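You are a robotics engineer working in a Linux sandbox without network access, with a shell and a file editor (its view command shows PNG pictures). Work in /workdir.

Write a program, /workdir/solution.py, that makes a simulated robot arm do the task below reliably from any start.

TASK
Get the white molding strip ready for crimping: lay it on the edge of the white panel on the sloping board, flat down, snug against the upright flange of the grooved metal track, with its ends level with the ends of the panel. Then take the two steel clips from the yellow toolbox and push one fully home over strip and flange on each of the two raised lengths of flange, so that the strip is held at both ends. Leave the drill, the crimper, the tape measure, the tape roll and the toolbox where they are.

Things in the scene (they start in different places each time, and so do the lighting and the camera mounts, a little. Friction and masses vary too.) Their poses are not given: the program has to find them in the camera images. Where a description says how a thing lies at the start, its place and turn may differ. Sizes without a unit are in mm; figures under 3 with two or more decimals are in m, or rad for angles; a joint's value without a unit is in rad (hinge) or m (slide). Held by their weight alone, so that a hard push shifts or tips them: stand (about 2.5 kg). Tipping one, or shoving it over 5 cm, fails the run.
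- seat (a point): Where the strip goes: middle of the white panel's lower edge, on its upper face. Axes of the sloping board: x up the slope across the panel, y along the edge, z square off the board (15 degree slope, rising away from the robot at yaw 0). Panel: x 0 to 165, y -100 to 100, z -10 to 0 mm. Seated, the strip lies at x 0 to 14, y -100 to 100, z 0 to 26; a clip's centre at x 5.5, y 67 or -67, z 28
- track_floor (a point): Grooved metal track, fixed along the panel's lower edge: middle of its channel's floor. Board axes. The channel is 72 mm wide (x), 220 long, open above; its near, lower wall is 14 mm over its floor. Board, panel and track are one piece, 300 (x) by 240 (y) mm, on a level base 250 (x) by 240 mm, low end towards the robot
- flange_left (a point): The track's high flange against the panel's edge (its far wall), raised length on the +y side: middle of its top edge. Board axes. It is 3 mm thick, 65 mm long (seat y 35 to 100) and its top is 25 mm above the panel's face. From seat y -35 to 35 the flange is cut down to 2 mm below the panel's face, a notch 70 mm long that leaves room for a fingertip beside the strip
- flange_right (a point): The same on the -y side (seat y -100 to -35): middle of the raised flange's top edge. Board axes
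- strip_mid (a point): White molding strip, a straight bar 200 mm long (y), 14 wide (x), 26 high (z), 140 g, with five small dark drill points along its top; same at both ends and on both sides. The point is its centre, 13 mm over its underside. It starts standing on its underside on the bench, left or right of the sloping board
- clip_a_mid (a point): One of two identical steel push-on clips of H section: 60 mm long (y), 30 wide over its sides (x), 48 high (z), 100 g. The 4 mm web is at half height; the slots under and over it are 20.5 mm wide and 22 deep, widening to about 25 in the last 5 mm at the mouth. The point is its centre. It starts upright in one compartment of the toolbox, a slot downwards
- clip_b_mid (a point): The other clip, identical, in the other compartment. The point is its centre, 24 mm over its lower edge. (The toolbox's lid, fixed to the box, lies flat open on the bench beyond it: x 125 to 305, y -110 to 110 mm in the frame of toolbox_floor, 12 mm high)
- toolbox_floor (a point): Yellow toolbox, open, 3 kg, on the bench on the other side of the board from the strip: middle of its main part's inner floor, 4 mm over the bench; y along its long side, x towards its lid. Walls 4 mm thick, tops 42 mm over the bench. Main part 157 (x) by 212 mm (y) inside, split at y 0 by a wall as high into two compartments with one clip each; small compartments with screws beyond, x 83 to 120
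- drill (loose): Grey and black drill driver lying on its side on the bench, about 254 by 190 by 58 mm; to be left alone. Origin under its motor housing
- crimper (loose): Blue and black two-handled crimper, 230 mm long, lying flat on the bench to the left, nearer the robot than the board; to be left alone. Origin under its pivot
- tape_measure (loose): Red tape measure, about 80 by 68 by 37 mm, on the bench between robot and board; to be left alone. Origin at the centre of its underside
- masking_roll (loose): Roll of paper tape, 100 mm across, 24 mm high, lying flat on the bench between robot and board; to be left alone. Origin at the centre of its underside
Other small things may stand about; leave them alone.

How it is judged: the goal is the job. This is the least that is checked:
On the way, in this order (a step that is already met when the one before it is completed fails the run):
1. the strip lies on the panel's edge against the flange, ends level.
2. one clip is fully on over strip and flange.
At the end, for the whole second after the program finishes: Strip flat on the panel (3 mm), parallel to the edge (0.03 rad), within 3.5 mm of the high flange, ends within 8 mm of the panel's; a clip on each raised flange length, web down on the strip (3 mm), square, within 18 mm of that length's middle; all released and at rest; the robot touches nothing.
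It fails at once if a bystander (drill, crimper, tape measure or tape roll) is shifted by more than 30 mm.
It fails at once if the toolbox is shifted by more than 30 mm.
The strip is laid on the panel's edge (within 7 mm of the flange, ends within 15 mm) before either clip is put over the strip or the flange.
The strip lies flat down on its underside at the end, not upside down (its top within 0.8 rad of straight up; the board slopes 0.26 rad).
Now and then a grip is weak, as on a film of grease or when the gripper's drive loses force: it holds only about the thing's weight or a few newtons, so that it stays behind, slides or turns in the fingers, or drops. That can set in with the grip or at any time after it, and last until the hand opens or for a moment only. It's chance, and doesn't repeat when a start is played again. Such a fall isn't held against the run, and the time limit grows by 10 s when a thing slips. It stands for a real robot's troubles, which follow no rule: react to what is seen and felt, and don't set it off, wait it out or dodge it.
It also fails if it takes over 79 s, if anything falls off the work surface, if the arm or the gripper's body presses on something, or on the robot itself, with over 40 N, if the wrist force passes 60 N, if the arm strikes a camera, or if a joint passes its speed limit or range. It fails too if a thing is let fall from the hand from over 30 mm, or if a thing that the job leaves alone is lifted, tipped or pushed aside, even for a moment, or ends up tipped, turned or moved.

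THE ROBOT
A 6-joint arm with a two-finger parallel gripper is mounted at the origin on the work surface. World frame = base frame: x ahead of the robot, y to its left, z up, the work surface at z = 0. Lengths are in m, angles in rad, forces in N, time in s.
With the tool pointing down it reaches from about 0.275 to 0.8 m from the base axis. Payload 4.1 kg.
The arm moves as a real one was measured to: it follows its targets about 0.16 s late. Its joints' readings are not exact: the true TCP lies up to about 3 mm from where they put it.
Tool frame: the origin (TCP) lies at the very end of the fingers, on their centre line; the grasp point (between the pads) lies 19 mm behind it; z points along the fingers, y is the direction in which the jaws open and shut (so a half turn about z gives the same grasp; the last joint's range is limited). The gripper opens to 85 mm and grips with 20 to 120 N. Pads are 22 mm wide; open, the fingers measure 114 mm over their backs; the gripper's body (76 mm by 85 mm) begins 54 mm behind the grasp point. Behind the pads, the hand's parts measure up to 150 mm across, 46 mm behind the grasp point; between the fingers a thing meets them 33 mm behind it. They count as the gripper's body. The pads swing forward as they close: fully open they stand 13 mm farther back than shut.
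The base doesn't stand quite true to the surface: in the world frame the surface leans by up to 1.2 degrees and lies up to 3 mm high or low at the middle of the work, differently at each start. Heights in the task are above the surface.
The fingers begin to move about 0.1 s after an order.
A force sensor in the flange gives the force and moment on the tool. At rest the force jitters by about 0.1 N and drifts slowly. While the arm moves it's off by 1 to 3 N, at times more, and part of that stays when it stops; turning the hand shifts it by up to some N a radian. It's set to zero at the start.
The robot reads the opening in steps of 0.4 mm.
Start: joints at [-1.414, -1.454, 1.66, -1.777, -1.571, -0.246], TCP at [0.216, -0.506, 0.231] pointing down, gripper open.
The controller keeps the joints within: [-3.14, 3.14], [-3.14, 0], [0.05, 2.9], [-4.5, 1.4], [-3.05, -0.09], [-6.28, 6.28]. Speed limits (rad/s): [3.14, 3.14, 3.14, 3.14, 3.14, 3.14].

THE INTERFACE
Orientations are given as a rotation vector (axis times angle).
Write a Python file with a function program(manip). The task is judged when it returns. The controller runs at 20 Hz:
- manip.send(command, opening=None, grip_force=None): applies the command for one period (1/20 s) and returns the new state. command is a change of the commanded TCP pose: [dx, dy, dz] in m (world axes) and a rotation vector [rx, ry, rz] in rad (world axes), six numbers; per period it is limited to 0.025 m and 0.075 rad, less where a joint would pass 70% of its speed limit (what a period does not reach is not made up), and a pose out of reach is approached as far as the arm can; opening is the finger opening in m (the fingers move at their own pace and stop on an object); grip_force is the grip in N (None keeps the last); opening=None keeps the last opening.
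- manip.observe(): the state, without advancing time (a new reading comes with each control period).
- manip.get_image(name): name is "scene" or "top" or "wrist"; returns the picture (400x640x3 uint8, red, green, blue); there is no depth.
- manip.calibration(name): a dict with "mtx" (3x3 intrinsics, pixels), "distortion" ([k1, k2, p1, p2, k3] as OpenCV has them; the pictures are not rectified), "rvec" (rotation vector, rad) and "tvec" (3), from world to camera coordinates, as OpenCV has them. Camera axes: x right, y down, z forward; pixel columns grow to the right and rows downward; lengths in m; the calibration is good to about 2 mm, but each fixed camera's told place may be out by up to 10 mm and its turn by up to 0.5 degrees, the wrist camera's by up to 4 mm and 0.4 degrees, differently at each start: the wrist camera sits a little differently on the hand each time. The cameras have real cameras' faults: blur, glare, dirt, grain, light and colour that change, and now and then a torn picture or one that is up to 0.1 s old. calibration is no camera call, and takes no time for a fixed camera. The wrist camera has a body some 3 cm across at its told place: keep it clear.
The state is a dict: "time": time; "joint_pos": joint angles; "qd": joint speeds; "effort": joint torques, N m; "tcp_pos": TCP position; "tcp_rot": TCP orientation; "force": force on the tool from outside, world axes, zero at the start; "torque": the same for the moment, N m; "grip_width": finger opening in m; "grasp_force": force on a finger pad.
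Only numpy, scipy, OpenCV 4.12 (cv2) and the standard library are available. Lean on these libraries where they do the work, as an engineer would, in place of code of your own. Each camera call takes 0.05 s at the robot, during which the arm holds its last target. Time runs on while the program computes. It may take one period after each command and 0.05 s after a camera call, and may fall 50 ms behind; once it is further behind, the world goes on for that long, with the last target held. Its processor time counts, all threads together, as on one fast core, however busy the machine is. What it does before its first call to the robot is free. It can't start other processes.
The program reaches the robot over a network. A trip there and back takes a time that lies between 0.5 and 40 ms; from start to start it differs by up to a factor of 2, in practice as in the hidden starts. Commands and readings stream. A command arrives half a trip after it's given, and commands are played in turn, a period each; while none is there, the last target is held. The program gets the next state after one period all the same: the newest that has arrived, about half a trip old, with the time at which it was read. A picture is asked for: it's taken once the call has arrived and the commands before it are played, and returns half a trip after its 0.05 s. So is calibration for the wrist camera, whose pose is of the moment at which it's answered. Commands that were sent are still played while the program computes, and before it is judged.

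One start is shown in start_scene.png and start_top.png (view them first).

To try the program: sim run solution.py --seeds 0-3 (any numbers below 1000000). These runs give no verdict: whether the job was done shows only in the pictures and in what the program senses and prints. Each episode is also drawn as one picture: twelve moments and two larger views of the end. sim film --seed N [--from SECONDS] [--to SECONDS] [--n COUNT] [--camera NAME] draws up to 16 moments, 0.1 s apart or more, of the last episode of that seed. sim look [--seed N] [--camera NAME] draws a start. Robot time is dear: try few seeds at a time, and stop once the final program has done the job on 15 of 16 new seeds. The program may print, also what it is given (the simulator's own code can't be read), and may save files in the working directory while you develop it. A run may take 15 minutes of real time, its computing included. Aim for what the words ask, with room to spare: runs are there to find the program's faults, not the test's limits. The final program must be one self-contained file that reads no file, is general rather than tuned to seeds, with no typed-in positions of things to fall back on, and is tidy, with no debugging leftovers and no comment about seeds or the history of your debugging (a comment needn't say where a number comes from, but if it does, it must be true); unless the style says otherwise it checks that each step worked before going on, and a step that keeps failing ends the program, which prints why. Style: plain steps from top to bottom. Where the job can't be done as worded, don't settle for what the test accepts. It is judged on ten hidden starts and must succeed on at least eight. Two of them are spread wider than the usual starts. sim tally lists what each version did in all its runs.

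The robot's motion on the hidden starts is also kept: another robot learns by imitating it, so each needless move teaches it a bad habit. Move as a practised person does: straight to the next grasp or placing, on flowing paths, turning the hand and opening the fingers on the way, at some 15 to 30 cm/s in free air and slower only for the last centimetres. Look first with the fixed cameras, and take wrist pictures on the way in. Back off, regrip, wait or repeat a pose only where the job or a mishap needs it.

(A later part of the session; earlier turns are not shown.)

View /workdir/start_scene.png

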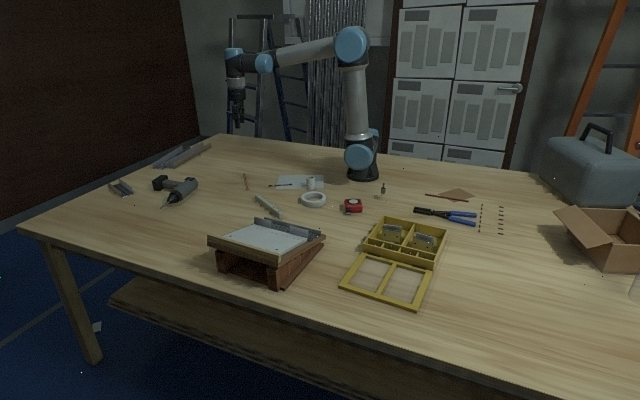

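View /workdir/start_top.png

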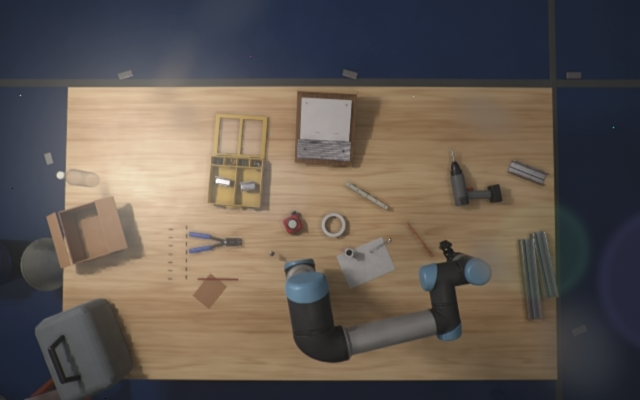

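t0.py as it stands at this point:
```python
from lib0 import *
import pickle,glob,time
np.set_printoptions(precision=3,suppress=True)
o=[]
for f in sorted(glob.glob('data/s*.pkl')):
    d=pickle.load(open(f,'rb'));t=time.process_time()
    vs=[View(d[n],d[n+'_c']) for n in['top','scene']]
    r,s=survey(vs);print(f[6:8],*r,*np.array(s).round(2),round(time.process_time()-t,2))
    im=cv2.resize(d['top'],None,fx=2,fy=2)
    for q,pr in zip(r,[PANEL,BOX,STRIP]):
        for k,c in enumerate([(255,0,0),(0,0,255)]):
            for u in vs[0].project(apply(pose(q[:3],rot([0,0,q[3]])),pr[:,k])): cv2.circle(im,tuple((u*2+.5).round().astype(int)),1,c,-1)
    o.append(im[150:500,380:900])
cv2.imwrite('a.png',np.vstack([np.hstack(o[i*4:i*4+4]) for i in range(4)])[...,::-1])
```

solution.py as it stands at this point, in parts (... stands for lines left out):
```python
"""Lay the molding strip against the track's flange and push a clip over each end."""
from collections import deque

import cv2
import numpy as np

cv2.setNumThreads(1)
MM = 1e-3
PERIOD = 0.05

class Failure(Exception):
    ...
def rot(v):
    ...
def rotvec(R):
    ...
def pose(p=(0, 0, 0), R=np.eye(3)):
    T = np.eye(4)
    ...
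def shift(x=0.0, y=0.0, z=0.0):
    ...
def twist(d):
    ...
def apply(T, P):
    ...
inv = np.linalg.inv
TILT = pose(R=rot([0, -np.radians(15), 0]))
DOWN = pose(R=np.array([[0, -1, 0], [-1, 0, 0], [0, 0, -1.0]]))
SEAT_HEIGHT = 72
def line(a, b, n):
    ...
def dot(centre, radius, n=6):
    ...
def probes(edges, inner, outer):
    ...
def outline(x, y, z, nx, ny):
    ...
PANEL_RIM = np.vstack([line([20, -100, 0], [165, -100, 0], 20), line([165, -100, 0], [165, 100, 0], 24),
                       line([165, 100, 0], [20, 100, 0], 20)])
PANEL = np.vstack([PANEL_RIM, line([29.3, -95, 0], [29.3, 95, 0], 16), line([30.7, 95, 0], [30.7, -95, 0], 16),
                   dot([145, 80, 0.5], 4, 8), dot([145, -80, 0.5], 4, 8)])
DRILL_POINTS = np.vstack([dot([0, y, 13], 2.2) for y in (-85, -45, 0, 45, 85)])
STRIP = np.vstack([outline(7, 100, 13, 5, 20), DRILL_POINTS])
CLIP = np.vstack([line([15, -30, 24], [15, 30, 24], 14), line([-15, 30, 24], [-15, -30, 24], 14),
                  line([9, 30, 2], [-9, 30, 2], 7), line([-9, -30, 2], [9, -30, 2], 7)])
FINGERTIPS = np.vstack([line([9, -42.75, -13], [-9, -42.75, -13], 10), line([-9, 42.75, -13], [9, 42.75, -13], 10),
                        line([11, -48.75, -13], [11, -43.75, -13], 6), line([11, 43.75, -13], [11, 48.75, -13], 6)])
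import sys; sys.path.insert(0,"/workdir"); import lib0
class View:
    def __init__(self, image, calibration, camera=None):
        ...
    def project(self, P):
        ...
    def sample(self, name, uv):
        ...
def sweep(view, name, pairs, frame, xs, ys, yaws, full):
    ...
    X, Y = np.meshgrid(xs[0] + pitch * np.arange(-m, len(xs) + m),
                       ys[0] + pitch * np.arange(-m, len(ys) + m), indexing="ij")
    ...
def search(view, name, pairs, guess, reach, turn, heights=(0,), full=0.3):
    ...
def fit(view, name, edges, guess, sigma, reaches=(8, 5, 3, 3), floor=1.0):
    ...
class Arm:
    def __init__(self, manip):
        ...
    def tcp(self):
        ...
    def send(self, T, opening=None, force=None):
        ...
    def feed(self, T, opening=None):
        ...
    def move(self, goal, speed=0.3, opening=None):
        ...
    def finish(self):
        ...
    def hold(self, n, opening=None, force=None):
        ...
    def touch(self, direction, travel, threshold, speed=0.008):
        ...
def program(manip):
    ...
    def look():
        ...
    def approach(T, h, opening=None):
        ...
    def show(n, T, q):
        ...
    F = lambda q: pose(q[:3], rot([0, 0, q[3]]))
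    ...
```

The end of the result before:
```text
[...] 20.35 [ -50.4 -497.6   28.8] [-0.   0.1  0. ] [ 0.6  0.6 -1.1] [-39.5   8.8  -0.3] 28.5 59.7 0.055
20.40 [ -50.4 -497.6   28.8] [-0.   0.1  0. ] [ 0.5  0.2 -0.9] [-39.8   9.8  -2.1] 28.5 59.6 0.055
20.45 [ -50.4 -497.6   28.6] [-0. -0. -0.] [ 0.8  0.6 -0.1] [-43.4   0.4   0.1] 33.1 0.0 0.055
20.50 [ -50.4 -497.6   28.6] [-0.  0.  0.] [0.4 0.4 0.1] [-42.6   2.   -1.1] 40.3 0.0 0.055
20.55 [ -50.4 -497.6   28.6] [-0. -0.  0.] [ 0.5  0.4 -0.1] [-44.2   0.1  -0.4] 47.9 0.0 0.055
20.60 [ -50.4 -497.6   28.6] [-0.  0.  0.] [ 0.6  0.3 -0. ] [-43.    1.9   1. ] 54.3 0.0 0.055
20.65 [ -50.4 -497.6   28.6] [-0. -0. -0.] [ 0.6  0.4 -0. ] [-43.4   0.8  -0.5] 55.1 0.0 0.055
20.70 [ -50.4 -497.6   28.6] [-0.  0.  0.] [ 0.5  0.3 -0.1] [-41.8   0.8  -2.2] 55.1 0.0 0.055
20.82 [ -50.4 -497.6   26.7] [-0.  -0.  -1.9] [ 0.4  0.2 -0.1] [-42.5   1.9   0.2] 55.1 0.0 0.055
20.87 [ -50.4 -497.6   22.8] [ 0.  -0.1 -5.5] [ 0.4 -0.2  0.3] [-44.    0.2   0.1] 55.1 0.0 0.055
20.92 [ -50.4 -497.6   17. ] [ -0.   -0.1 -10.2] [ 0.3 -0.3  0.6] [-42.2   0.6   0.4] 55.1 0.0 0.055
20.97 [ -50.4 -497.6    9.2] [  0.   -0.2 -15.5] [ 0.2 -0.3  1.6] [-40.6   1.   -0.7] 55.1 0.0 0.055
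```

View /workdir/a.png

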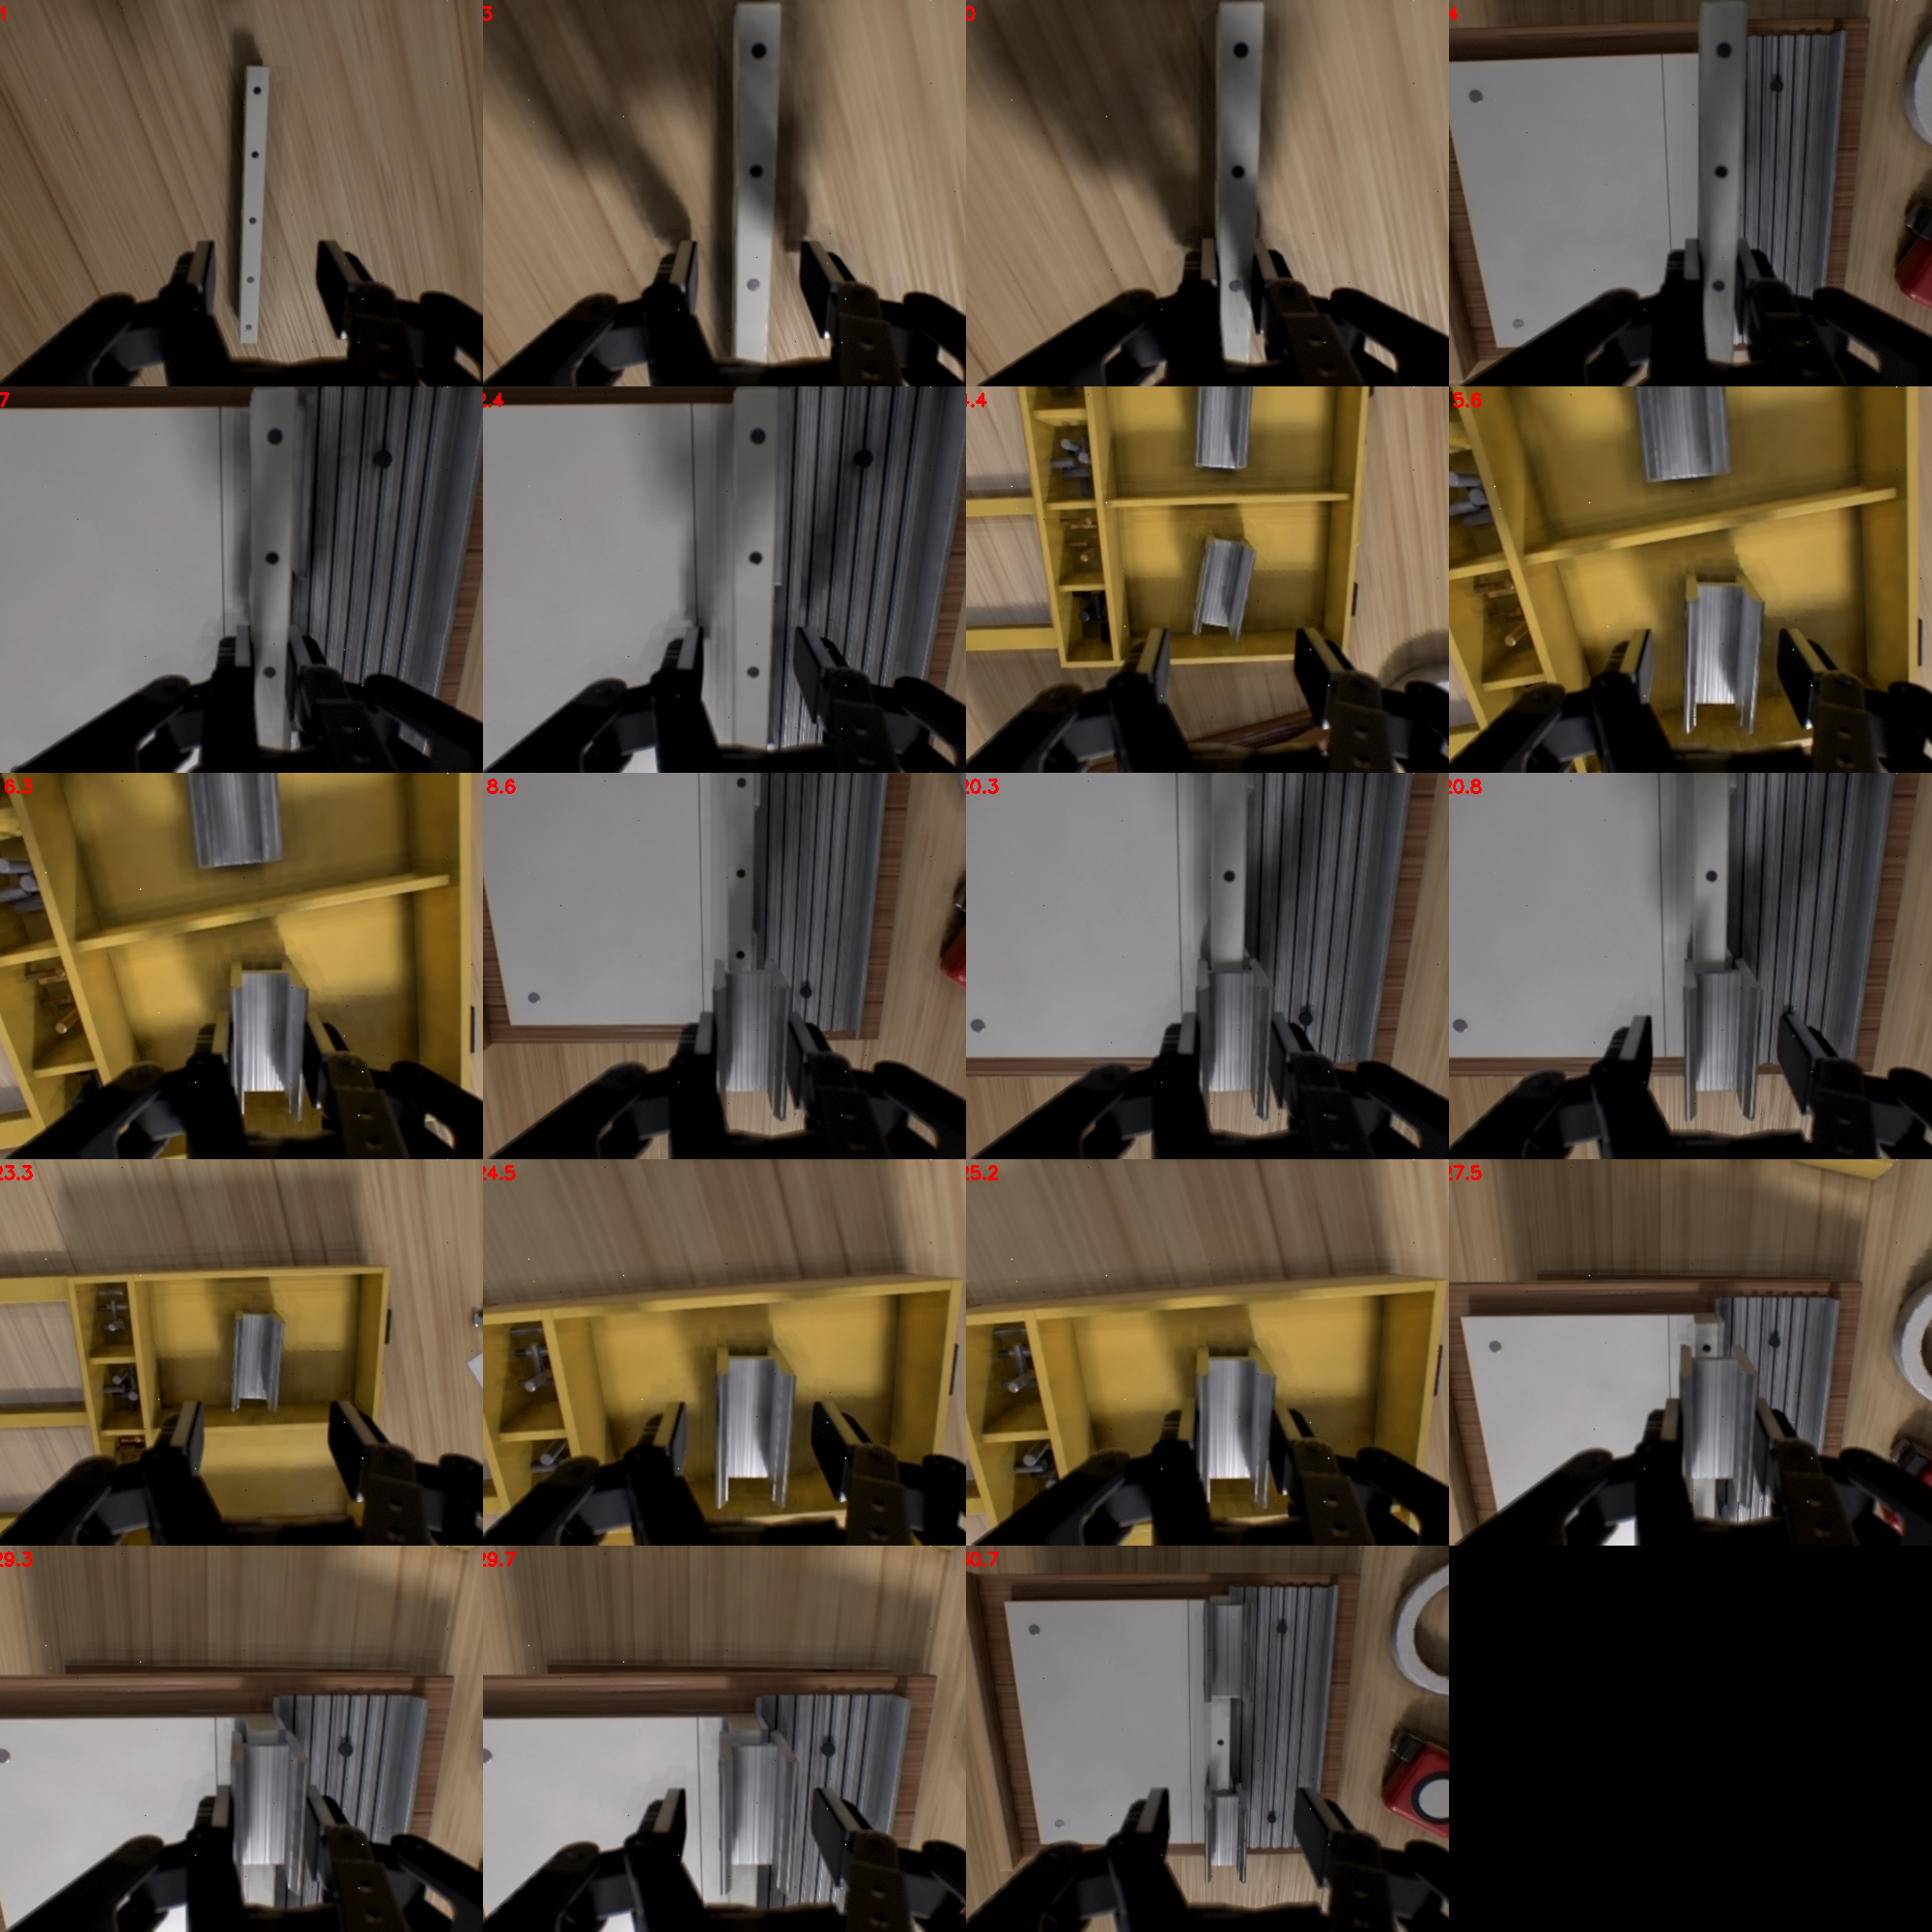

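```bash
cd /workdir; cat > t3.py <<'E'
from solution import *
import pickle
np.set_printoptions(precision=4,suppress=True,linewidth=200)
def wire(v,T,c,s=5,half=(75,100)):
    u0=v.project(T[:3,3]).astype(int)-half;u0=np.maximum(u0,0)
    im=cv2.warpAffine(v.image,np.array([[s,0,-s*u0[0]],[0,s,-s*u0[1]]],float),(2*half[0]*s,2*half[1]*s),flags=cv2.INTER_CUBIC)
    im=np.clip((im/255.)**.75*290,0,255).astype('u1')
    for u in v.project(apply(T,np.vstack([CLIP,outline(15,30,-24,2,3)])[:,:3])): cv2.circle(im,tuple(((u-u0)*s).round().astype(int)),2,c,-1)
    return im
o=[]
for f in ['ra_6848','ra_9074']:
    d=pickle.load(open('data/%s.pkl'%f,'rb'));cal=d['C']['wrist']
    H=lambda i:pose(d['I'][i][2]['tcp_pos'],rot(d['I'][i][2]['tcp_rot']))
    c=[c for c in d['calls'] if c[0]=='fit'];mount=inv(c[0][-1][0])@inv(c[0][2])
    V=lambda i:View(d['I'][i][1],cal,H(i)@mount)
    cl=[k for k in c if k[3][0]=='pale'][0];i=cl[1]
    o+=[wire(V(i),cl[-1][0],(255,0,0),4),wire(V(i+1),cl[-1][0],(255,0,0),4)]
    B=c[2][-1][0];v=V(-1);B2,q=fit(v,'blue',PANEL,B,[.005]*3+[.01]*3);print(inv(B)@B2,q)
    o+=[wire(v,B2@shift(4.5,-67,28),(255,0,0),4)]
    for j in(3,4,5,6):
        T,q=fit(V(j),'blue',STRIP,c[1][-1][0] if j<6 else H(6)@inv(DOWN)@shift(z=6),[.005]*3+[.01,.01,.05]);print(j,(inv(H(j)@inv(DOWN))@T)[:3,3],T[:3,3],q)
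    for j in range(6,len(d['I'])):
        T,q=fit(V(j),'blue',PANEL,B,[.005]*3+[.005]*3);print(j,(inv(B)@T)[:3,3],q)
cv2.imwrite('a.png',np.vstack([np.hstack(o[:3]),np.hstack(o[3:])])[...,::-1])
E
python3 t3.py
```

View /workdir/a.png

```text
[[ 1.     -0.0004 -0.0091  0.0004]
 [ 0.0004  1.      0.0004  0.0006]
 [ 0.0091 -0.0004  1.      0.0012]
 [ 0.      0.      0.      1.    ]] 0.9107142857142857
3 [ 0.003   0.0125 -0.0969] [0.5746 0.3029 0.0134] 0.9875
4 [-0.0008 -0.0003  0.0065] [0.5737 0.3028 0.0148] 0.6666666666666666
5 [-0.0001 -0.0005  0.0071] [0.5745 0.3025 0.015 ] 0.5
6 [-0.0002 -0.0004  0.0077] [ 0.4754 -0.0103  0.149 ] 0.48148148148148145
6 [-0.     -0.     -0.0002] 0.7410714285714286
7 [-0.0001  0.0001  0.0012] 0.7647058823529411
8 [-0.0004  0.0003  0.0022] 0.7142857142857143
9 [ 0. -0. -0.] 0.0
10 [ 0. -0. -0.] 0.0
11 [ 0. -0. -0.] 0.0
12 [ 0.0003 -0.0008  0.    ] 0.9571428571428572
13 [ 0.0003 -0.001   0.0018] 0.8923076923076924
14 [ 0.0005 -0.0009  0.0018] 0.9538461538461539
15 [ 0. -0. -0.] 0.0
16 [ 0. -0. -0.] 0.0
17 [ 0. -0. -0.] 0.0
18 [-0.0004 -0.0005  0.0001] 0.6506024096385542
19 [-0.0006 -0.0004  0.0017] 0.7424242424242424
20 [-0.0005 -0.0005  0.0017] 0.9090909090909091
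21 [0.0004 0.0006 0.0021] 0.9196428571428571
[[ 1.     -0.0005 -0.0008 -0.0004]
 [ 0.0005  1.      0.0006  0.0007]
 [ 0.0008 -0.0006  1.      0.0024]
 [ 0.      0.      0.      1.    ]] 0.9285714285714286
3 [-0.0025 -0.005  -0.0939] [0.5228 0.2975 0.0161] 0.9875
4 [0.0002 0.0001 0.0062] [0.523  0.2974 0.0172] 0.5932203389830508
5 [0.0005 0.0001 0.0077] [0.5234 0.2973 0.0182] 0.5789473684210527
6 [-0.0003 -0.0002  0.0082] [ 0.5952 -0.0242  0.1495] 0.5964912280701754
6 [ 0.     -0.0001 -0.    ] 0.7678571428571429
7 [0.0002 0.0004 0.0013] 0.7916666666666666
8 [0.0002 0.0003 0.0016] 0.7586206896551724
9 [ 0. -0.  0.] 0.0
10 [ 0. -0.  0.] 0.0
11 [ 0. -0.  0.] 0.0
12 [ 0.0003  0.     -0.0001] 0.958904109589041
13 [0.0003 0.0002 0.002 ] 0.8636363636363636
14 [0.0004 0.0002 0.002 ] 0.9393939393939394
15 [ 0. -0.  0.] 0.0
16 [ 0. -0.  0.] 0.0
17 [ 0. -0.  0.] 0.0
18 [-0.0002  0.0003 -0.0006] 0.6707317073170732
19 [-0.0002  0.0005  0.0013] 0.7424242424242424
20 [-0.0002  0.0005  0.0013] 0.9242424242424242
21 [-0.0004  0.0007  0.0025] 0.9285714285714286
```

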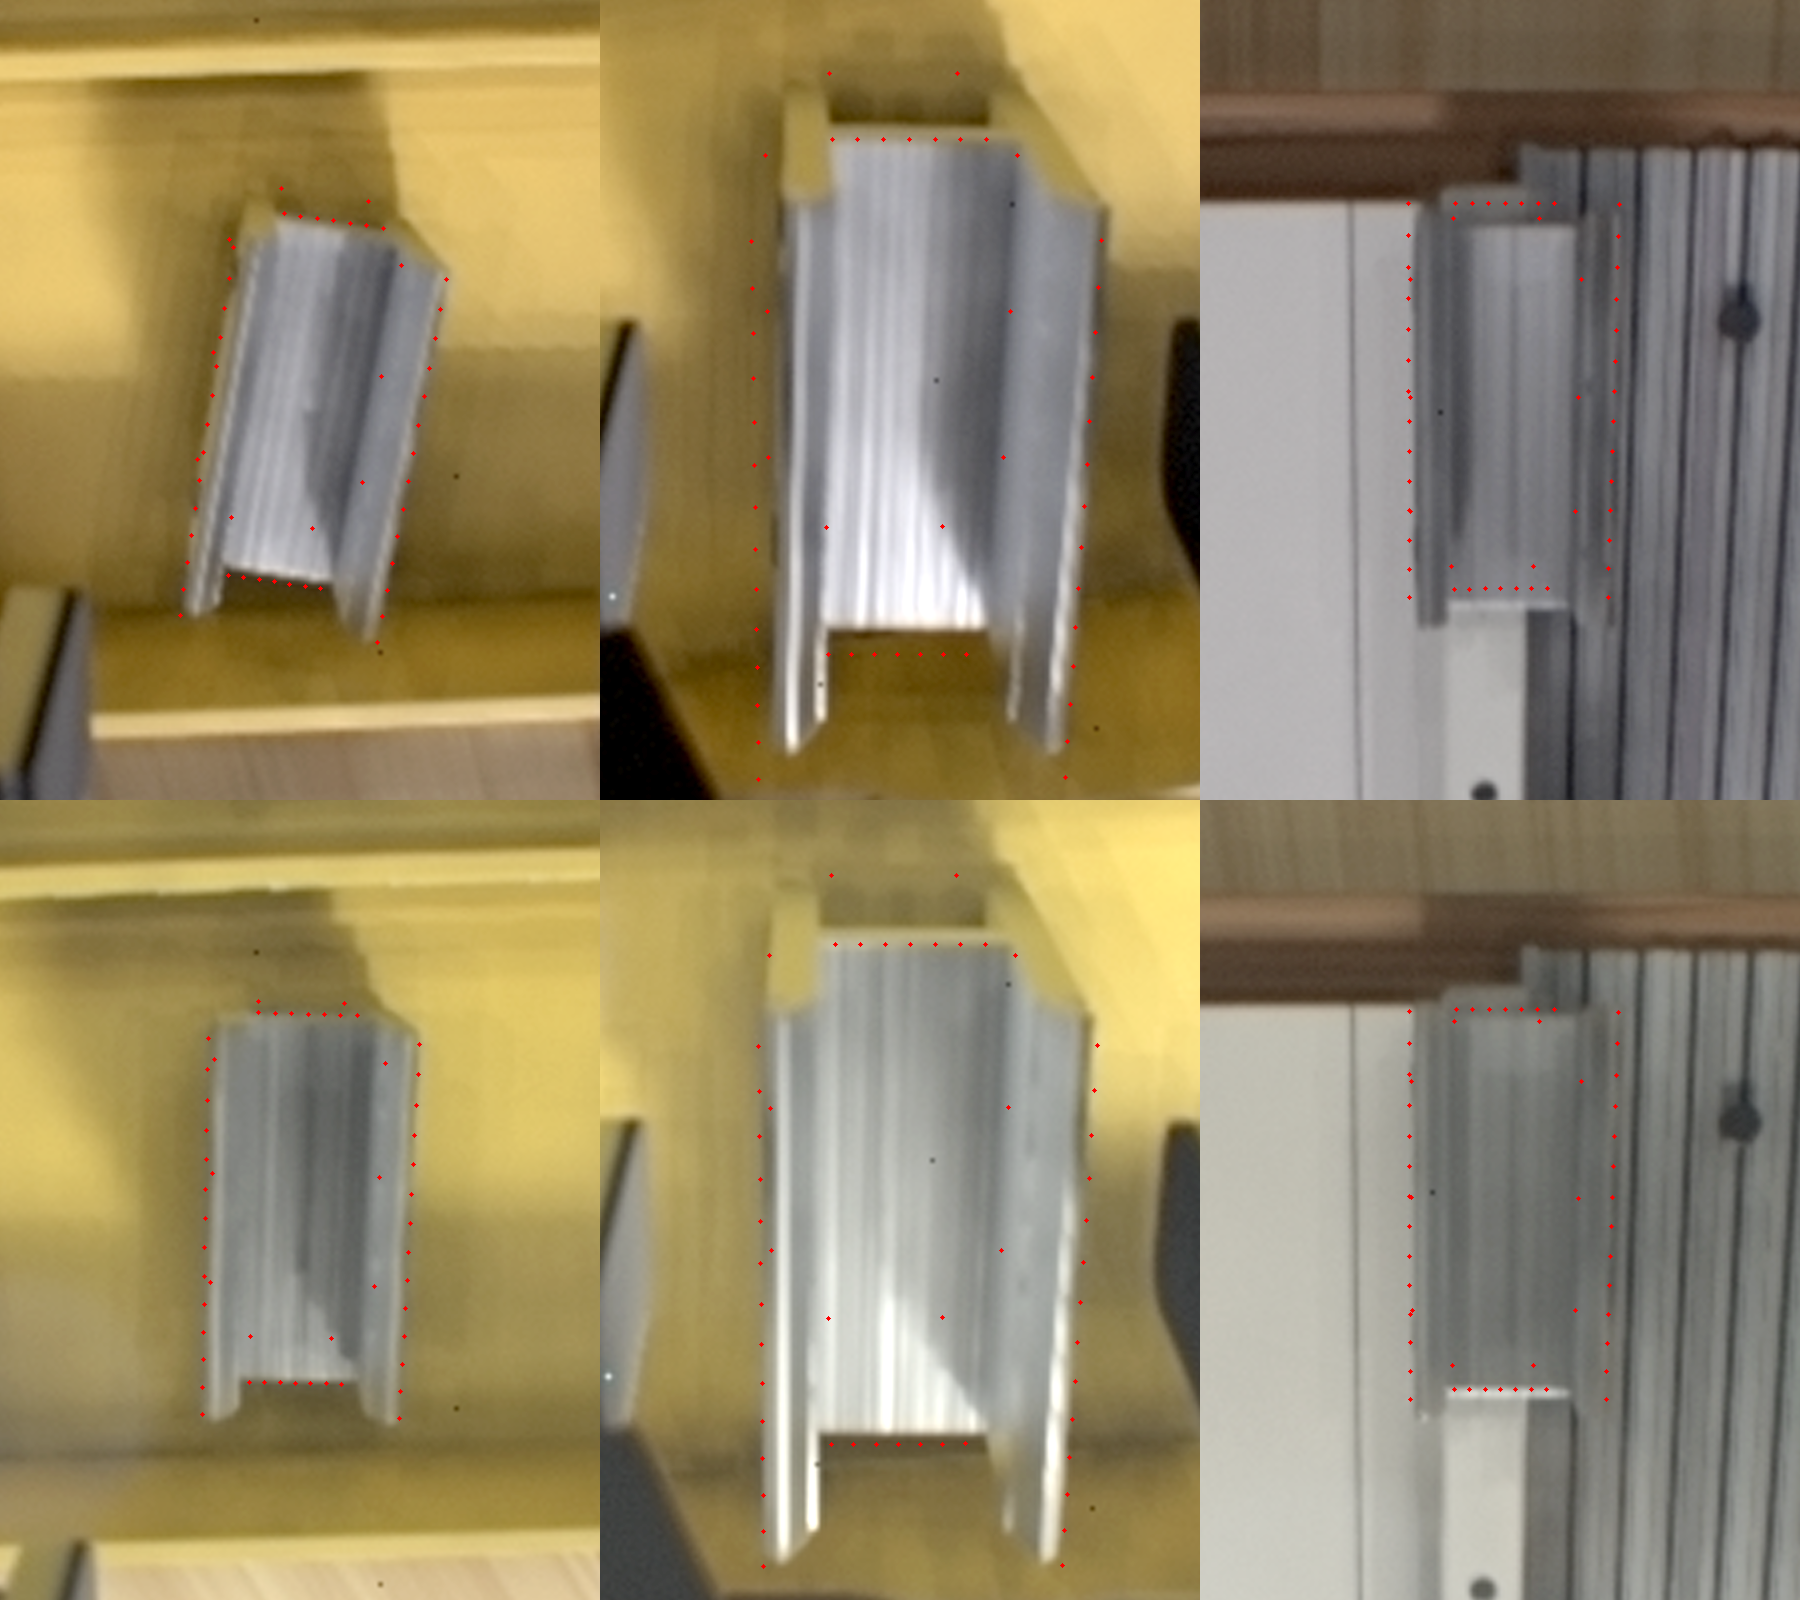

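```bash
cd /workdir; cat > solution.py <<'E'
"""Lay the molding strip against the track's flange and push a clip over each end.

Poses are 4x4 matrices in metres; part dimensions and offsets are written in mm.
"""
from collections import deque, namedtuple
from itertools import product

import cv2
import numpy as np

cv2.setNumThreads(1)
MM = 1e-3
PERIOD = 0.05
ATTEMPTS = 4


class Failure(Exception):
    """A step cannot be completed."""


class Slip(Exception):
    """The part is not, or no longer, between the fingers."""


# ---------------------------------------------------------------------------- geometry

inv = np.linalg.inv


def rot(v):
    return cv2.Rodrigues(np.asarray(v, float))[0]


def rotvec(R):
    return cv2.Rodrigues(np.ascontiguousarray(R))[0].ravel()


def pose(p=(0, 0, 0), R=np.eye(3)):
    T = np.eye(4)
    T[:3, :3], T[:3, 3] = R, p
    return T


def shift(x=0.0, y=0.0, z=0.0):
    """A translation in mm."""
    return pose(np.array([x, y, z]) * MM)


def turn(x=0.0, y=0.0, z=0.0):
    return pose(R=rot([x, y, z]))


def twist(d):
    return pose(d[:3], rot(d[3:]))


def apply(T, P):
    return P @ T[:3, :3].T + T[:3, 3]


def offset(frame, T):
    """Place (mm) and rotation vector of T in the given frame."""
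    D = inv(frame) @ T
    return D[:3, 3] / MM, rotvec(D[:3, :3])


def between(A, B, u):
    return pose(A[:3, 3] + u * (B[:3, 3] - A[:3, 3]), rot(u * rotvec(B[:3, :3] @ A[:3, :3].T)) @ A[:3, :3])


SLOPE = np.radians(15)
SEAT = shift(z=69.5) @ turn(y=-SLOPE)           # the seat, seen from the bench under it
HAND = pose(R=[[0, -1, 0], [-1, 0, 0], [0, 0, -1]])   # fingers down, jaws along a part's x


# ---------------------------------------------------------------------------- part models
# An edge model is an array of rows (point, tangent). Seen from above, the lighter side of
# an edge is on the left of its tangent.

def line(a, b, n):
    a, b = np.array(a, float), np.array(b, float)
    u = (np.arange(n)[:, None] + 0.5) / n
    return np.hstack([(a + u * (b - a)) * MM, np.tile((b - a) / np.linalg.norm(b - a), (n, 1))])


def dot(centre, radius, n):
    a = np.arange(n) * 2 * np.pi / n
    rim = np.array(centre) + radius * np.c_[np.cos(a), np.sin(a), 0 * a]
    return np.c_[rim * MM, np.sin(a), -np.cos(a), 0 * a]


def outline(x, y, z, nx, ny):
    return np.vstack([line([x, -y, z], [x, y, z], ny), line([x, y, z], [-x, y, z], nx),
                      line([-x, y, z], [-x, -y, z], ny), line([-x, -y, z], [x, -y, z], nx)])


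def probes(edges, left, right):
    """Pairs of points, the given mm to the lighter and the darker side of each edge point."""
    across = np.cross([0, 0, 1], edges[:, 3:]) * MM
    return np.stack([edges[:, :3] + left * across, edges[:, :3] - right * across], 1)


FINGERTIPS = np.vstack([line([9, -42.75, -13], [-9, -42.75, -13], 10),
                        line([-9, 42.75, -13], [9, 42.75, -13], 10),
                        line([11, -48.75, -13], [11, -43.75, -13], 6),
                        line([11, 43.75, -13], [11, 48.75, -13], 6)])

PANEL_RIM = np.vstack([line([20, -100, 0], [165, -100, 0], 20), line([165, -100, 0], [165, 100, 0], 24),
                       line([165, 100, 0], [20, 100, 0], 20)])
PANEL_MARKS = np.vstack([line([29.3, -95, 0], [29.3, 95, 0], 16), line([30.7, 95, 0], [30.7, -95, 0], 16),
                         dot([145, 80, 0.5], 4, 8), dot([145, -80, 0.5], 4, 8)])   # pencil line, screws
PANEL = np.vstack([PANEL_RIM, PANEL_MARKS])
TRACK_RIM = line([-78, 90, -5], [-78, -90, -5], 10)

STRIP_RIM = outline(7, 100, 13, 4, 20)
DRILL_POINTS = np.vstack([dot([0, y, 13], 2.2, 8) for y in (-85, -45, 0, 45, 85)])

CLIP_RIM = np.vstack([line([14.3, -30, 24], [14.3, 30, 24], 12), line([-14.3, 30, 24], [-14.3, -30, 24], 12),
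                      line([9, 30, 2], [-9, 30, 2], 8), line([-9, -30, 2], [9, -30, 2], 8)])
CLIP_LIPS = np.vstack([line([sx * 10.25, sy * 30, 19], [sx * 13.5, sy * 30, 24], 3)
                       for sx, sy in product((1, -1), (1, -1))])
CLIP_EDGES = np.vstack([CLIP_RIM, CLIP_LIPS])

LID_FRAME = np.vstack([probes(outline(90, 110, 12, 5, 4), 10, 14), probes(outline(90, 110, 12, 5, 4), 10, -40)])
TOOLBOX = np.vstack([LID_FRAME + [215 * MM, 0, 0], probes(outline(82, 110, 30, 4, 5)[5:], 10, 30)])

# width: across the jaws; grip: fingertips' height over the centre; reach: half the length
Part = namedtuple("Part", "name width height reach opening grip edges")
STRIP = Part("strip", 14, 26, 100, 40, -6, DRILL_POINTS)
CLIP = Part("clip", 30, 48, 30, 52, -3, CLIP_EDGES)


# ---------------------------------------------------------------------------- vision

class View:
    """One picture with its camera model and the colour maps used to find things."""

    def __init__(self, image, calibration, camera=None):
        self.K, self.distortion = calibration["mtx"], calibration["distortion"]
        self.world = pose(calibration["tvec"], rot(calibration["rvec"])) if camera is None else inv(camera)
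        r, g, b = cv2.split(cv2.GaussianBlur(image.astype(np.float32), (0, 0), 0.9))
        least = cv2.min(cv2.min(r, g), b)
        log_r, log_g, log_b, log_least = (cv2.log(c + 10) for c in (r, g, b, least))
        # Intensities locate edges exactly; their logarithms compare areas in any light.
        self.maps = {"red": r, "blue": b, "steel": b - r,
                     "white": log_least, "pale": log_b - log_r, "yellow": log_g - log_b}

    def project(self, P):
        Q = apply(self.world, P)
        z = np.maximum(Q[..., 2], 1e-3)
        x, y = Q[..., 0] / z, Q[..., 1] / z
        r = np.minimum(x * x + y * y, 1.5)
        k1, k2, p1, p2, k3 = self.distortion
        g = 1 + r * (k1 + r * (k2 + r * k3))
        u = x * g + 2 * p1 * x * y + p2 * (r + 2 * x * x)
        v = y * g + 2 * p2 * x * y + p1 * (r + 2 * y * y)
        return np.stack([self.K[0, 0] * u + self.K[0, 2], self.K[1, 1] * v + self.K[1, 2]], -1)

    def sample(self, colour, uv):
        return cv2.remap(self.maps[colour], uv.astype(np.float32), None, cv2.INTER_LINEAR,
                         borderMode=cv2.BORDER_REPLICATE)

    def edge_pixels(self, points, ahead):
        """Pixels of edge points, and the unit normals there towards the lighter side."""
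        uv = self.project(points)
        t = self.project(ahead) - uv
        return uv, np.stack([t[..., 1], -t[..., 0]], -1) / np.linalg.norm(t, axis=-1, keepdims=True)


def sweep(view, colour, pairs, frame, xs, ys, yaws, full):
    """Score [yaw, x, y] of a part lying in the frame's plane: the mean contrast of its probe pairs."""
    pitch = xs[1] - xs[0]
    m = int(np.linalg.norm(pairs[..., :2], axis=-1).max() / pitch) + 2
    X, Y = np.meshgrid(xs[0] + pitch * np.arange(-m, len(xs) + m),
                       ys[0] + pitch * np.arange(-m, len(ys) + m), indexing="ij")
    levels = np.round(pairs[..., 2] / (2 * pitch)).astype(int)
    windows = {}
    for k in np.unique(levels):
        plane = apply(frame, np.dstack([X, Y, np.full_like(X, pairs[..., 2][levels == k].mean())]))
        plan = view.sample(colour, view.project(plane)) / full
        windows[k] = np.lib.stride_tricks.sliding_window_view(plan, (len(xs), len(ys)))
    cells = np.stack([np.round((pairs @ rot([0, 0, a]).T)[..., :2] / pitch).astype(int) + m for a in yaws], -1)
    score = 0
    for (a, b), (level_a, level_b) in zip(cells, levels):
        score = score + np.clip(windows[level_a][a[0], a[1]] - windows[level_b][b[0], b[1]], -1, 1)
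    return score / len(pairs)


def search(view, colour, pairs, guess, reach, swing, full, heights=(0,), avoid=()):
    """Best pose within reach (mm) and swing (rad) of a guess, away from the poses to avoid."""
    grid = np.arange(-reach, reach + 1, 2) * MM
    step = 2.5 * MM / np.abs(pairs[..., :2]).max()
    yaws = np.arange(-round(swing / step), round(swing / step) + 1) * step
    score = np.stack([sweep(view, colour, pairs, guess @ shift(z=h), grid, grid, yaws, full) for h in heights])
    for T in avoid:
        x, y, _ = offset(guess, T)[0] * MM
        score[..., np.hypot(grid[:, None] - x, grid - y) < 30 * MM] = -1
    h, k, i, j = np.unravel_index(score.argmax(), score.shape)
    return guess @ pose([grid[i], grid[j], heights[h] * MM], rot([0, 0, yaws[k]])), score.max()


def fit(view, colour, edges, guess, place, angle, reaches=(8, 5, 3, 3), signed=True):
    """Fit an edge model to a picture; returns the pose and the share of edge points that agree.

    place (mm) and angle (rad) are the guess's standard deviations about its own axes.
    """
    sigma = np.r_[np.broadcast_to(place, 3) * MM, np.broadcast_to(angle, 3)]
    P, ahead = edges[:, :3], edges[:, :3] + 1e-4 * edges[:, 3:]
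    d, i = np.zeros(6), np.arange(len(edges))
    for r in reaches:
        T = guess @ twist(d)
        uv, n = view.edge_pixels(apply(T, P), apply(T, ahead))
        profile = view.sample(colour, uv[:, None] + np.arange(-r - 2, r + 3)[:, None] * n[:, None])
        slope = (profile[:, 2:] - profile[:, :-2]) / 2
        slope = slope if signed else np.abs(slope)
        before, here, after = slope[:, :-2], slope[:, 1:-1], slope[:, 2:]
        peak = (here >= before) & (here > after) & (here > 0.8)
        k = (here * peak * np.exp(-0.5 * (np.arange(-r, r + 1) / r) ** 2)).argmax(1)
        seen = (uv > 3).all(1) & (uv < [636, 396]).all(1)
        found = peak[i, k] & seen
        a, b, c = before[i, k], here[i, k], after[i, k]
        error = np.where(found, k - r + 0.5 * (a - c) / np.minimum(a - 2 * b + c, -1e-6), 0)
        J = np.stack([((view.project(apply(guess @ twist(d + 1e-5 * h), P)) - uv) * n).sum(1) / 1e-5
                      for h in np.eye(6)], 1)
        change = np.zeros(6)
        for scale in (r / 1.5, r / 2, r / 3, r / 3):
            weighted = J.T * found / (1 + ((error - J @ change) / scale) ** 2) ** 2
            change = np.linalg.solve(weighted @ J + np.diag(sigma ** -2), weighted @ error - d / sigma ** 2)
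        d += change
    agree = found & (np.abs(error - J @ change) < 1.5)
    return guess @ twist(d), agree.sum() / max(seen.sum(), len(edges) / 3)


SLIDES = np.array(list(product(np.arange(-12, 13, 1.5), np.arange(-24, 25, 3), np.arange(-8, 9) * 0.06)))
SLIDE_POSES = np.array([shift(0, y, z) @ turn(x=a) for y, z, a in SLIDES])
SLIDE_COSTS = 0.04 * np.linalg.norm(SLIDES / [6, 8, 0.15], axis=1)


def between_jaws(view, part, guess):
    """Pose of a part between the jaws, where it can have slid or turned in their plane."""
    edges, T = part.edges, guess @ SLIDE_POSES
    P = edges[:, :3] @ T[:, :3, :3].transpose(0, 2, 1) + T[:, None, :3, 3]
    _, n = view.edge_pixels(apply(guess, edges[:, :3]), apply(guess, edges[:, :3] + 1e-4 * edges[:, 3:]))
    uv = view.project(P)
    contrast = view.sample("white", uv + 2.5 * n) - view.sample("white", uv - 2.5 * n)
    contrast = contrast if part is STRIP else np.abs(contrast)
    score = np.clip(contrast / 0.15, -1, 1).mean(1)
    best = T[(score - SLIDE_COSTS).argmax()]
    return fit(view, "blue", edges, best, [1, 2, 2], [0.01, 0.003, 0.01], (5, 3, 3), signed=part is STRIP)


def locate(views, colours, pairs, xs, ys, yaws):
    """Bench pose of a thing from the top view, backed by the scene view, which may be 12 mm out."""
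    top, side = (sum(sweep(v, c, pairs, np.eye(4), xs, ys, yaws, 0.12) for c in colours) for v in views)
    score = top + 0.7 * np.stack([cv2.dilate(s, np.ones((7, 7))) for s in side])
    score = cv2.blur(score.transpose(1, 2, 0), (3, 3))
    i, j, k = np.unravel_index(score.argmax(), score.shape)
    return pose([xs[i], ys[j], 0], rot([0, 0, yaws[k]])), score.max() / len(colours)


def survey(views):
    def span(a, b):
        return np.arange(a, b, 4 * MM)

    board_probes = apply(SEAT, probes(np.vstack([PANEL_RIM, TRACK_RIM])[::2], 9, 9))
    stand, a = locate(views, ["pale"], board_probes, span(0.33, 0.8), span(-0.3, 0.3), np.arange(-0.6, 0.61, 0.05))
    box, b = locate(views, ["yellow"], TOOLBOX, span(0.25, 0.75), span(-0.62, 0.62), np.arange(-0.9, 0.91, 0.06))
    y = stand[1, 3]
    ys = span(-0.65, y - 0.15) if box[1, 3] > y else span(y + 0.15, 0.65)
    strip, c = locate(views, ["pale", "white"], probes(outline(7, 100, 20, 2, 9), 7, 15),
                      span(0.25, 0.78), ys, np.arange(-1.54, 1.55, 0.07))
    return (stand, box, strip), (a, b, c)
E
cat > t4.py <<'E'
from solution import *
import pickle,glob,time
np.set_printoptions(precision=3,suppress=True,linewidth=200)
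for f in sorted(glob.glob('data/s*.pkl')):
    d=pickle.load(open(f,'rb'));t=time.process_time()
    r,s=survey([View(d[n],d[n+'_c']) for n in['top','scene']]);print(f[6:8],*[np.r_[T[:2,3],rotvec(T[:3,:3])[2]] for T in r],np.array(s),round(time.process_time()-t,2))
np.set_printoptions(precision=2)
for f in ['ra_6848','ra_9074']:
    d=pickle.load(open('data/%s.pkl'%f,'rb'));cal=d['C']['wrist']
    H=lambda i:pose(d['I'][i][2]['tcp_pos'],rot(d['I'][i][2]['tcp_rot']))
    c=[c for c in d['calls'] if c[0]=='fit'];mount=inv(c[0][-1][0])@inv(c[0][2])
    V=lambda i:View(d['I'][i][1],cal,H(i)@mount)
    for j in (5,6,7,8):
        t=time.process_time();T,q=between_jaws(V(j),STRIP,H(j)@HAND@shift(z=6));print(j,*offset(H(j)@HAND,T),q,time.process_time()-t)
    for j in (9,15):
        g=[k for k in c if k[1]==j][0][-1][0]
        T,q=fit(V(j),'steel',CLIP_RIM,g,[10,10,10],[.01,.01,.2]);print('box',T[:3,3]*1e3,q)
        T,q=fit(V(j+1),'steel',CLIP_RIM,T,[10,10,10],[.01,.01,.2]);print('box',T[:3,3]*1e3,q)
    for j in (11,12,13,14,17,18,19,20):
        t=time.process_time();T,q=between_jaws(V(j),CLIP,H(j)@HAND@shift(z=0));print(j,*offset(H(j)@HAND,T),q,time.process_time()-t)
E
OMP_NUM_THREADS=1 python3 t4.py
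```

```text
00 [0.566 0.1   0.15 ] [ 0.558 -0.312  0.3  ] [0.43  0.418 0.07 ] [1.608 1.371 1.231] 0.78
01 [ 0.642 -0.08  -0.15 ] [ 0.554 -0.428  0.   ] [0.474 0.45  0.21 ] [1.604 1.419 1.025] 0.7
02 [ 0.614 -0.016 -0.15 ] [ 0.466 -0.36  -0.54 ] [ 0.534  0.306 -0.63 ] [1.659 1.117 1.67 ] 0.65
03 [ 0.678 -0.084 -0.05 ] [ 0.474  0.324 -0.42 ] [ 0.43  -0.266 -0.49 ] [1.684 1.531 1.683] 0.64
04 [ 0.662  0.1   -0.15 ] [ 0.506 -0.256 -0.06 ] [ 0.462  0.258 -0.63 ] [1.645 1.437 1.621] 0.61
05 [ 0.498 -0.008  0.05 ] [ 0.454 -0.32  -0.24 ] [ 0.574  0.302 -0.35 ] [1.643 1.371 1.69 ] 0.68
06 [ 0.622 -0.02   0.1  ] [ 0.414  0.32  -0.06 ] [ 0.438 -0.374 -0.28 ] [1.642 1.45  1.686] 0.62
07 [0.518 0.012 0.1  ] [ 0.514  0.42  -0.24 ] [ 0.63  -0.242  0.56 ] [1.633 1.528 1.487] 0.76
08 [ 0.578  0.02  -0.05 ] [ 0.462 -0.268 -0.3  ] [0.538 0.394 0.21 ] [1.636 1.467 1.061] 0.75
09 [ 0.654  0.02  -0.05 ] [0.426 0.384 0.12 ] [ 0.614 -0.242 -0.28 ] [1.635 1.426 1.599] 0.64
10 [ 0.526  0.044 -0.15 ] [0.374 0.384 0.24 ] [ 0.566 -0.266 -0.42 ] [1.669 1.139 1.68 ] 0.76
11 [ 0.49   0.144 -0.15 ] [ 0.502 -0.244  0.   ] [ 0.538  0.406 -0.42 ] [1.615 1.488 1.636] 0.67
12 [ 0.522  0.052 -0.15 ] [ 0.47  -0.288 -0.24 ] [0.474 0.342 0.42 ] [1.616 1.348 1.627] 0.74
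13 [ 0.698  0.116 -0.05 ] [ 0.546 -0.324  0.36 ] [ 0.426  0.382 -0.35 ] [1.667 1.492 1.591] 0.64
14 [0.69  0.088 0.1  ] [0.51 0.38 0.  ] [ 0.59  -0.282  0.21 ] [1.696 1.479 1.591] 0.87
15 [ 0.458  0.088 -0.15 ] [0.466 0.412 0.42 ] [ 0.414 -0.314 -0.35 ] [1.558 1.498 1.588] 0.65
5 [-0.09 -0.43  7.21] [-0.01 -0.   -0.  ] 0.71875 0.044961581000000805
6 [-0.26 -0.36  7.71] [-0. -0.  0.] 0.75 0.04304093400000042
7 [-0.23 -0.39  7.45] [-0. -0.  0.] 0.78125 0.04207608099999938
8 [-0.47 -0.53  7.87] [-0. -0.  0.] 0.78125 0.04370717699999993
box [ 469.75 -266.68   27.87] 0.925
box [ 469.44 -267.65   31.91] 0.8
box [ 442.39 -369.95   25.33] 0.825
box [ 442.66 -371.02   30.25] 0.775
11 [-0.14  1.32 -4.47] [ 0.01 -0.   -0.  ] 0.7307692307692307 0.05325314100000078
12 [-0.17  3.97 -8.12] [ 0.01 -0.    0.01] 0.7692307692307693 0.05258404900000002
13 [-0.31 -0.61 -3.2 ] [ 0.06 -0.   -0.  ] 0.5 0.05344043799999909
14 [-0.85 -0.8  -7.07] [ 0.24 -0.   -0.  ] 0.75 0.0521565870000007
17 [ 0.25  1.43 -4.22] [ 0.01 -0.    0.01] 0.7692307692307693 0.05241985600000021
18 [ 0.12 -1.25 -6.18] [ 0.3 -0.   0. ] 0.5769230769230769 0.05528864899999952
19 [-0.17  3.21 -6.62] [ 0. -0. -0.] 0.8269230769230769 0.05345591600000077
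20 [ -0.1    6.51 -13.83] [ 0.12 -0.   -0.  ] 0.6730769230769231 0.050610823000001304
5 [-0.09 -1.25  5.13] [-0.06  0.    0.01] 0.71875 0.041129022999999876
6 [0.2  0.13 9.29] [ 0.05  0.   -0.  ] 0.8518518518518519 0.0388866770000007
7 [-0.27 -1.27  5.12] [-0.06  0.    0.01] 0.65625 0.04060782200000013
8 [-0.06 -1.32  5.15] [-0.06  0.    0.01] 0.6875 0.03891336499999909
box [ 487.98 -335.51   27.54] 0.875
box [ 487.98 -336.34   30.42] 0.8
box [ 432.55 -427.08   24.83] 0.85
box [ 433.83 -428.95   30.26] 0.775
11 [ 0.24 -1.05  1.03] [ 0.01 -0.    0.  ] 0.7115384615384616 0.044808170999999675
12 [ 0.2   0.7  -0.57] [0. 0. 0.] 0.6923076923076923 0.0537897049999998
13 [ 0.38  1.69 -2.38] [ 0.01 -0.    0.  ] 0.8269230769230769 0.048628537000000804
14 [-0.28  1.73 -2.86] [ 0.01 -0.   -0.  ] 0.7307692307692307 0.048579993999998905
17 [ 0.21  1.41 -2.86] [ 0.06 -0.    0.  ] 0.7692307692307693 0.04743546499999951
18 [ 0.33  1.42 -1.53] [0.01 0.   0.  ] 0.7307692307692307 0.04490784999999953
19 [ 0.31  1.27 -1.62] [ 0.01  0.   -0.  ] 0.7307692307692307 0.04860188100000151
20 [-0.74  1.53 -2.09] [ 0.01 -0.    0.  ] 0.7884615384615384 0.04631496799999901
```

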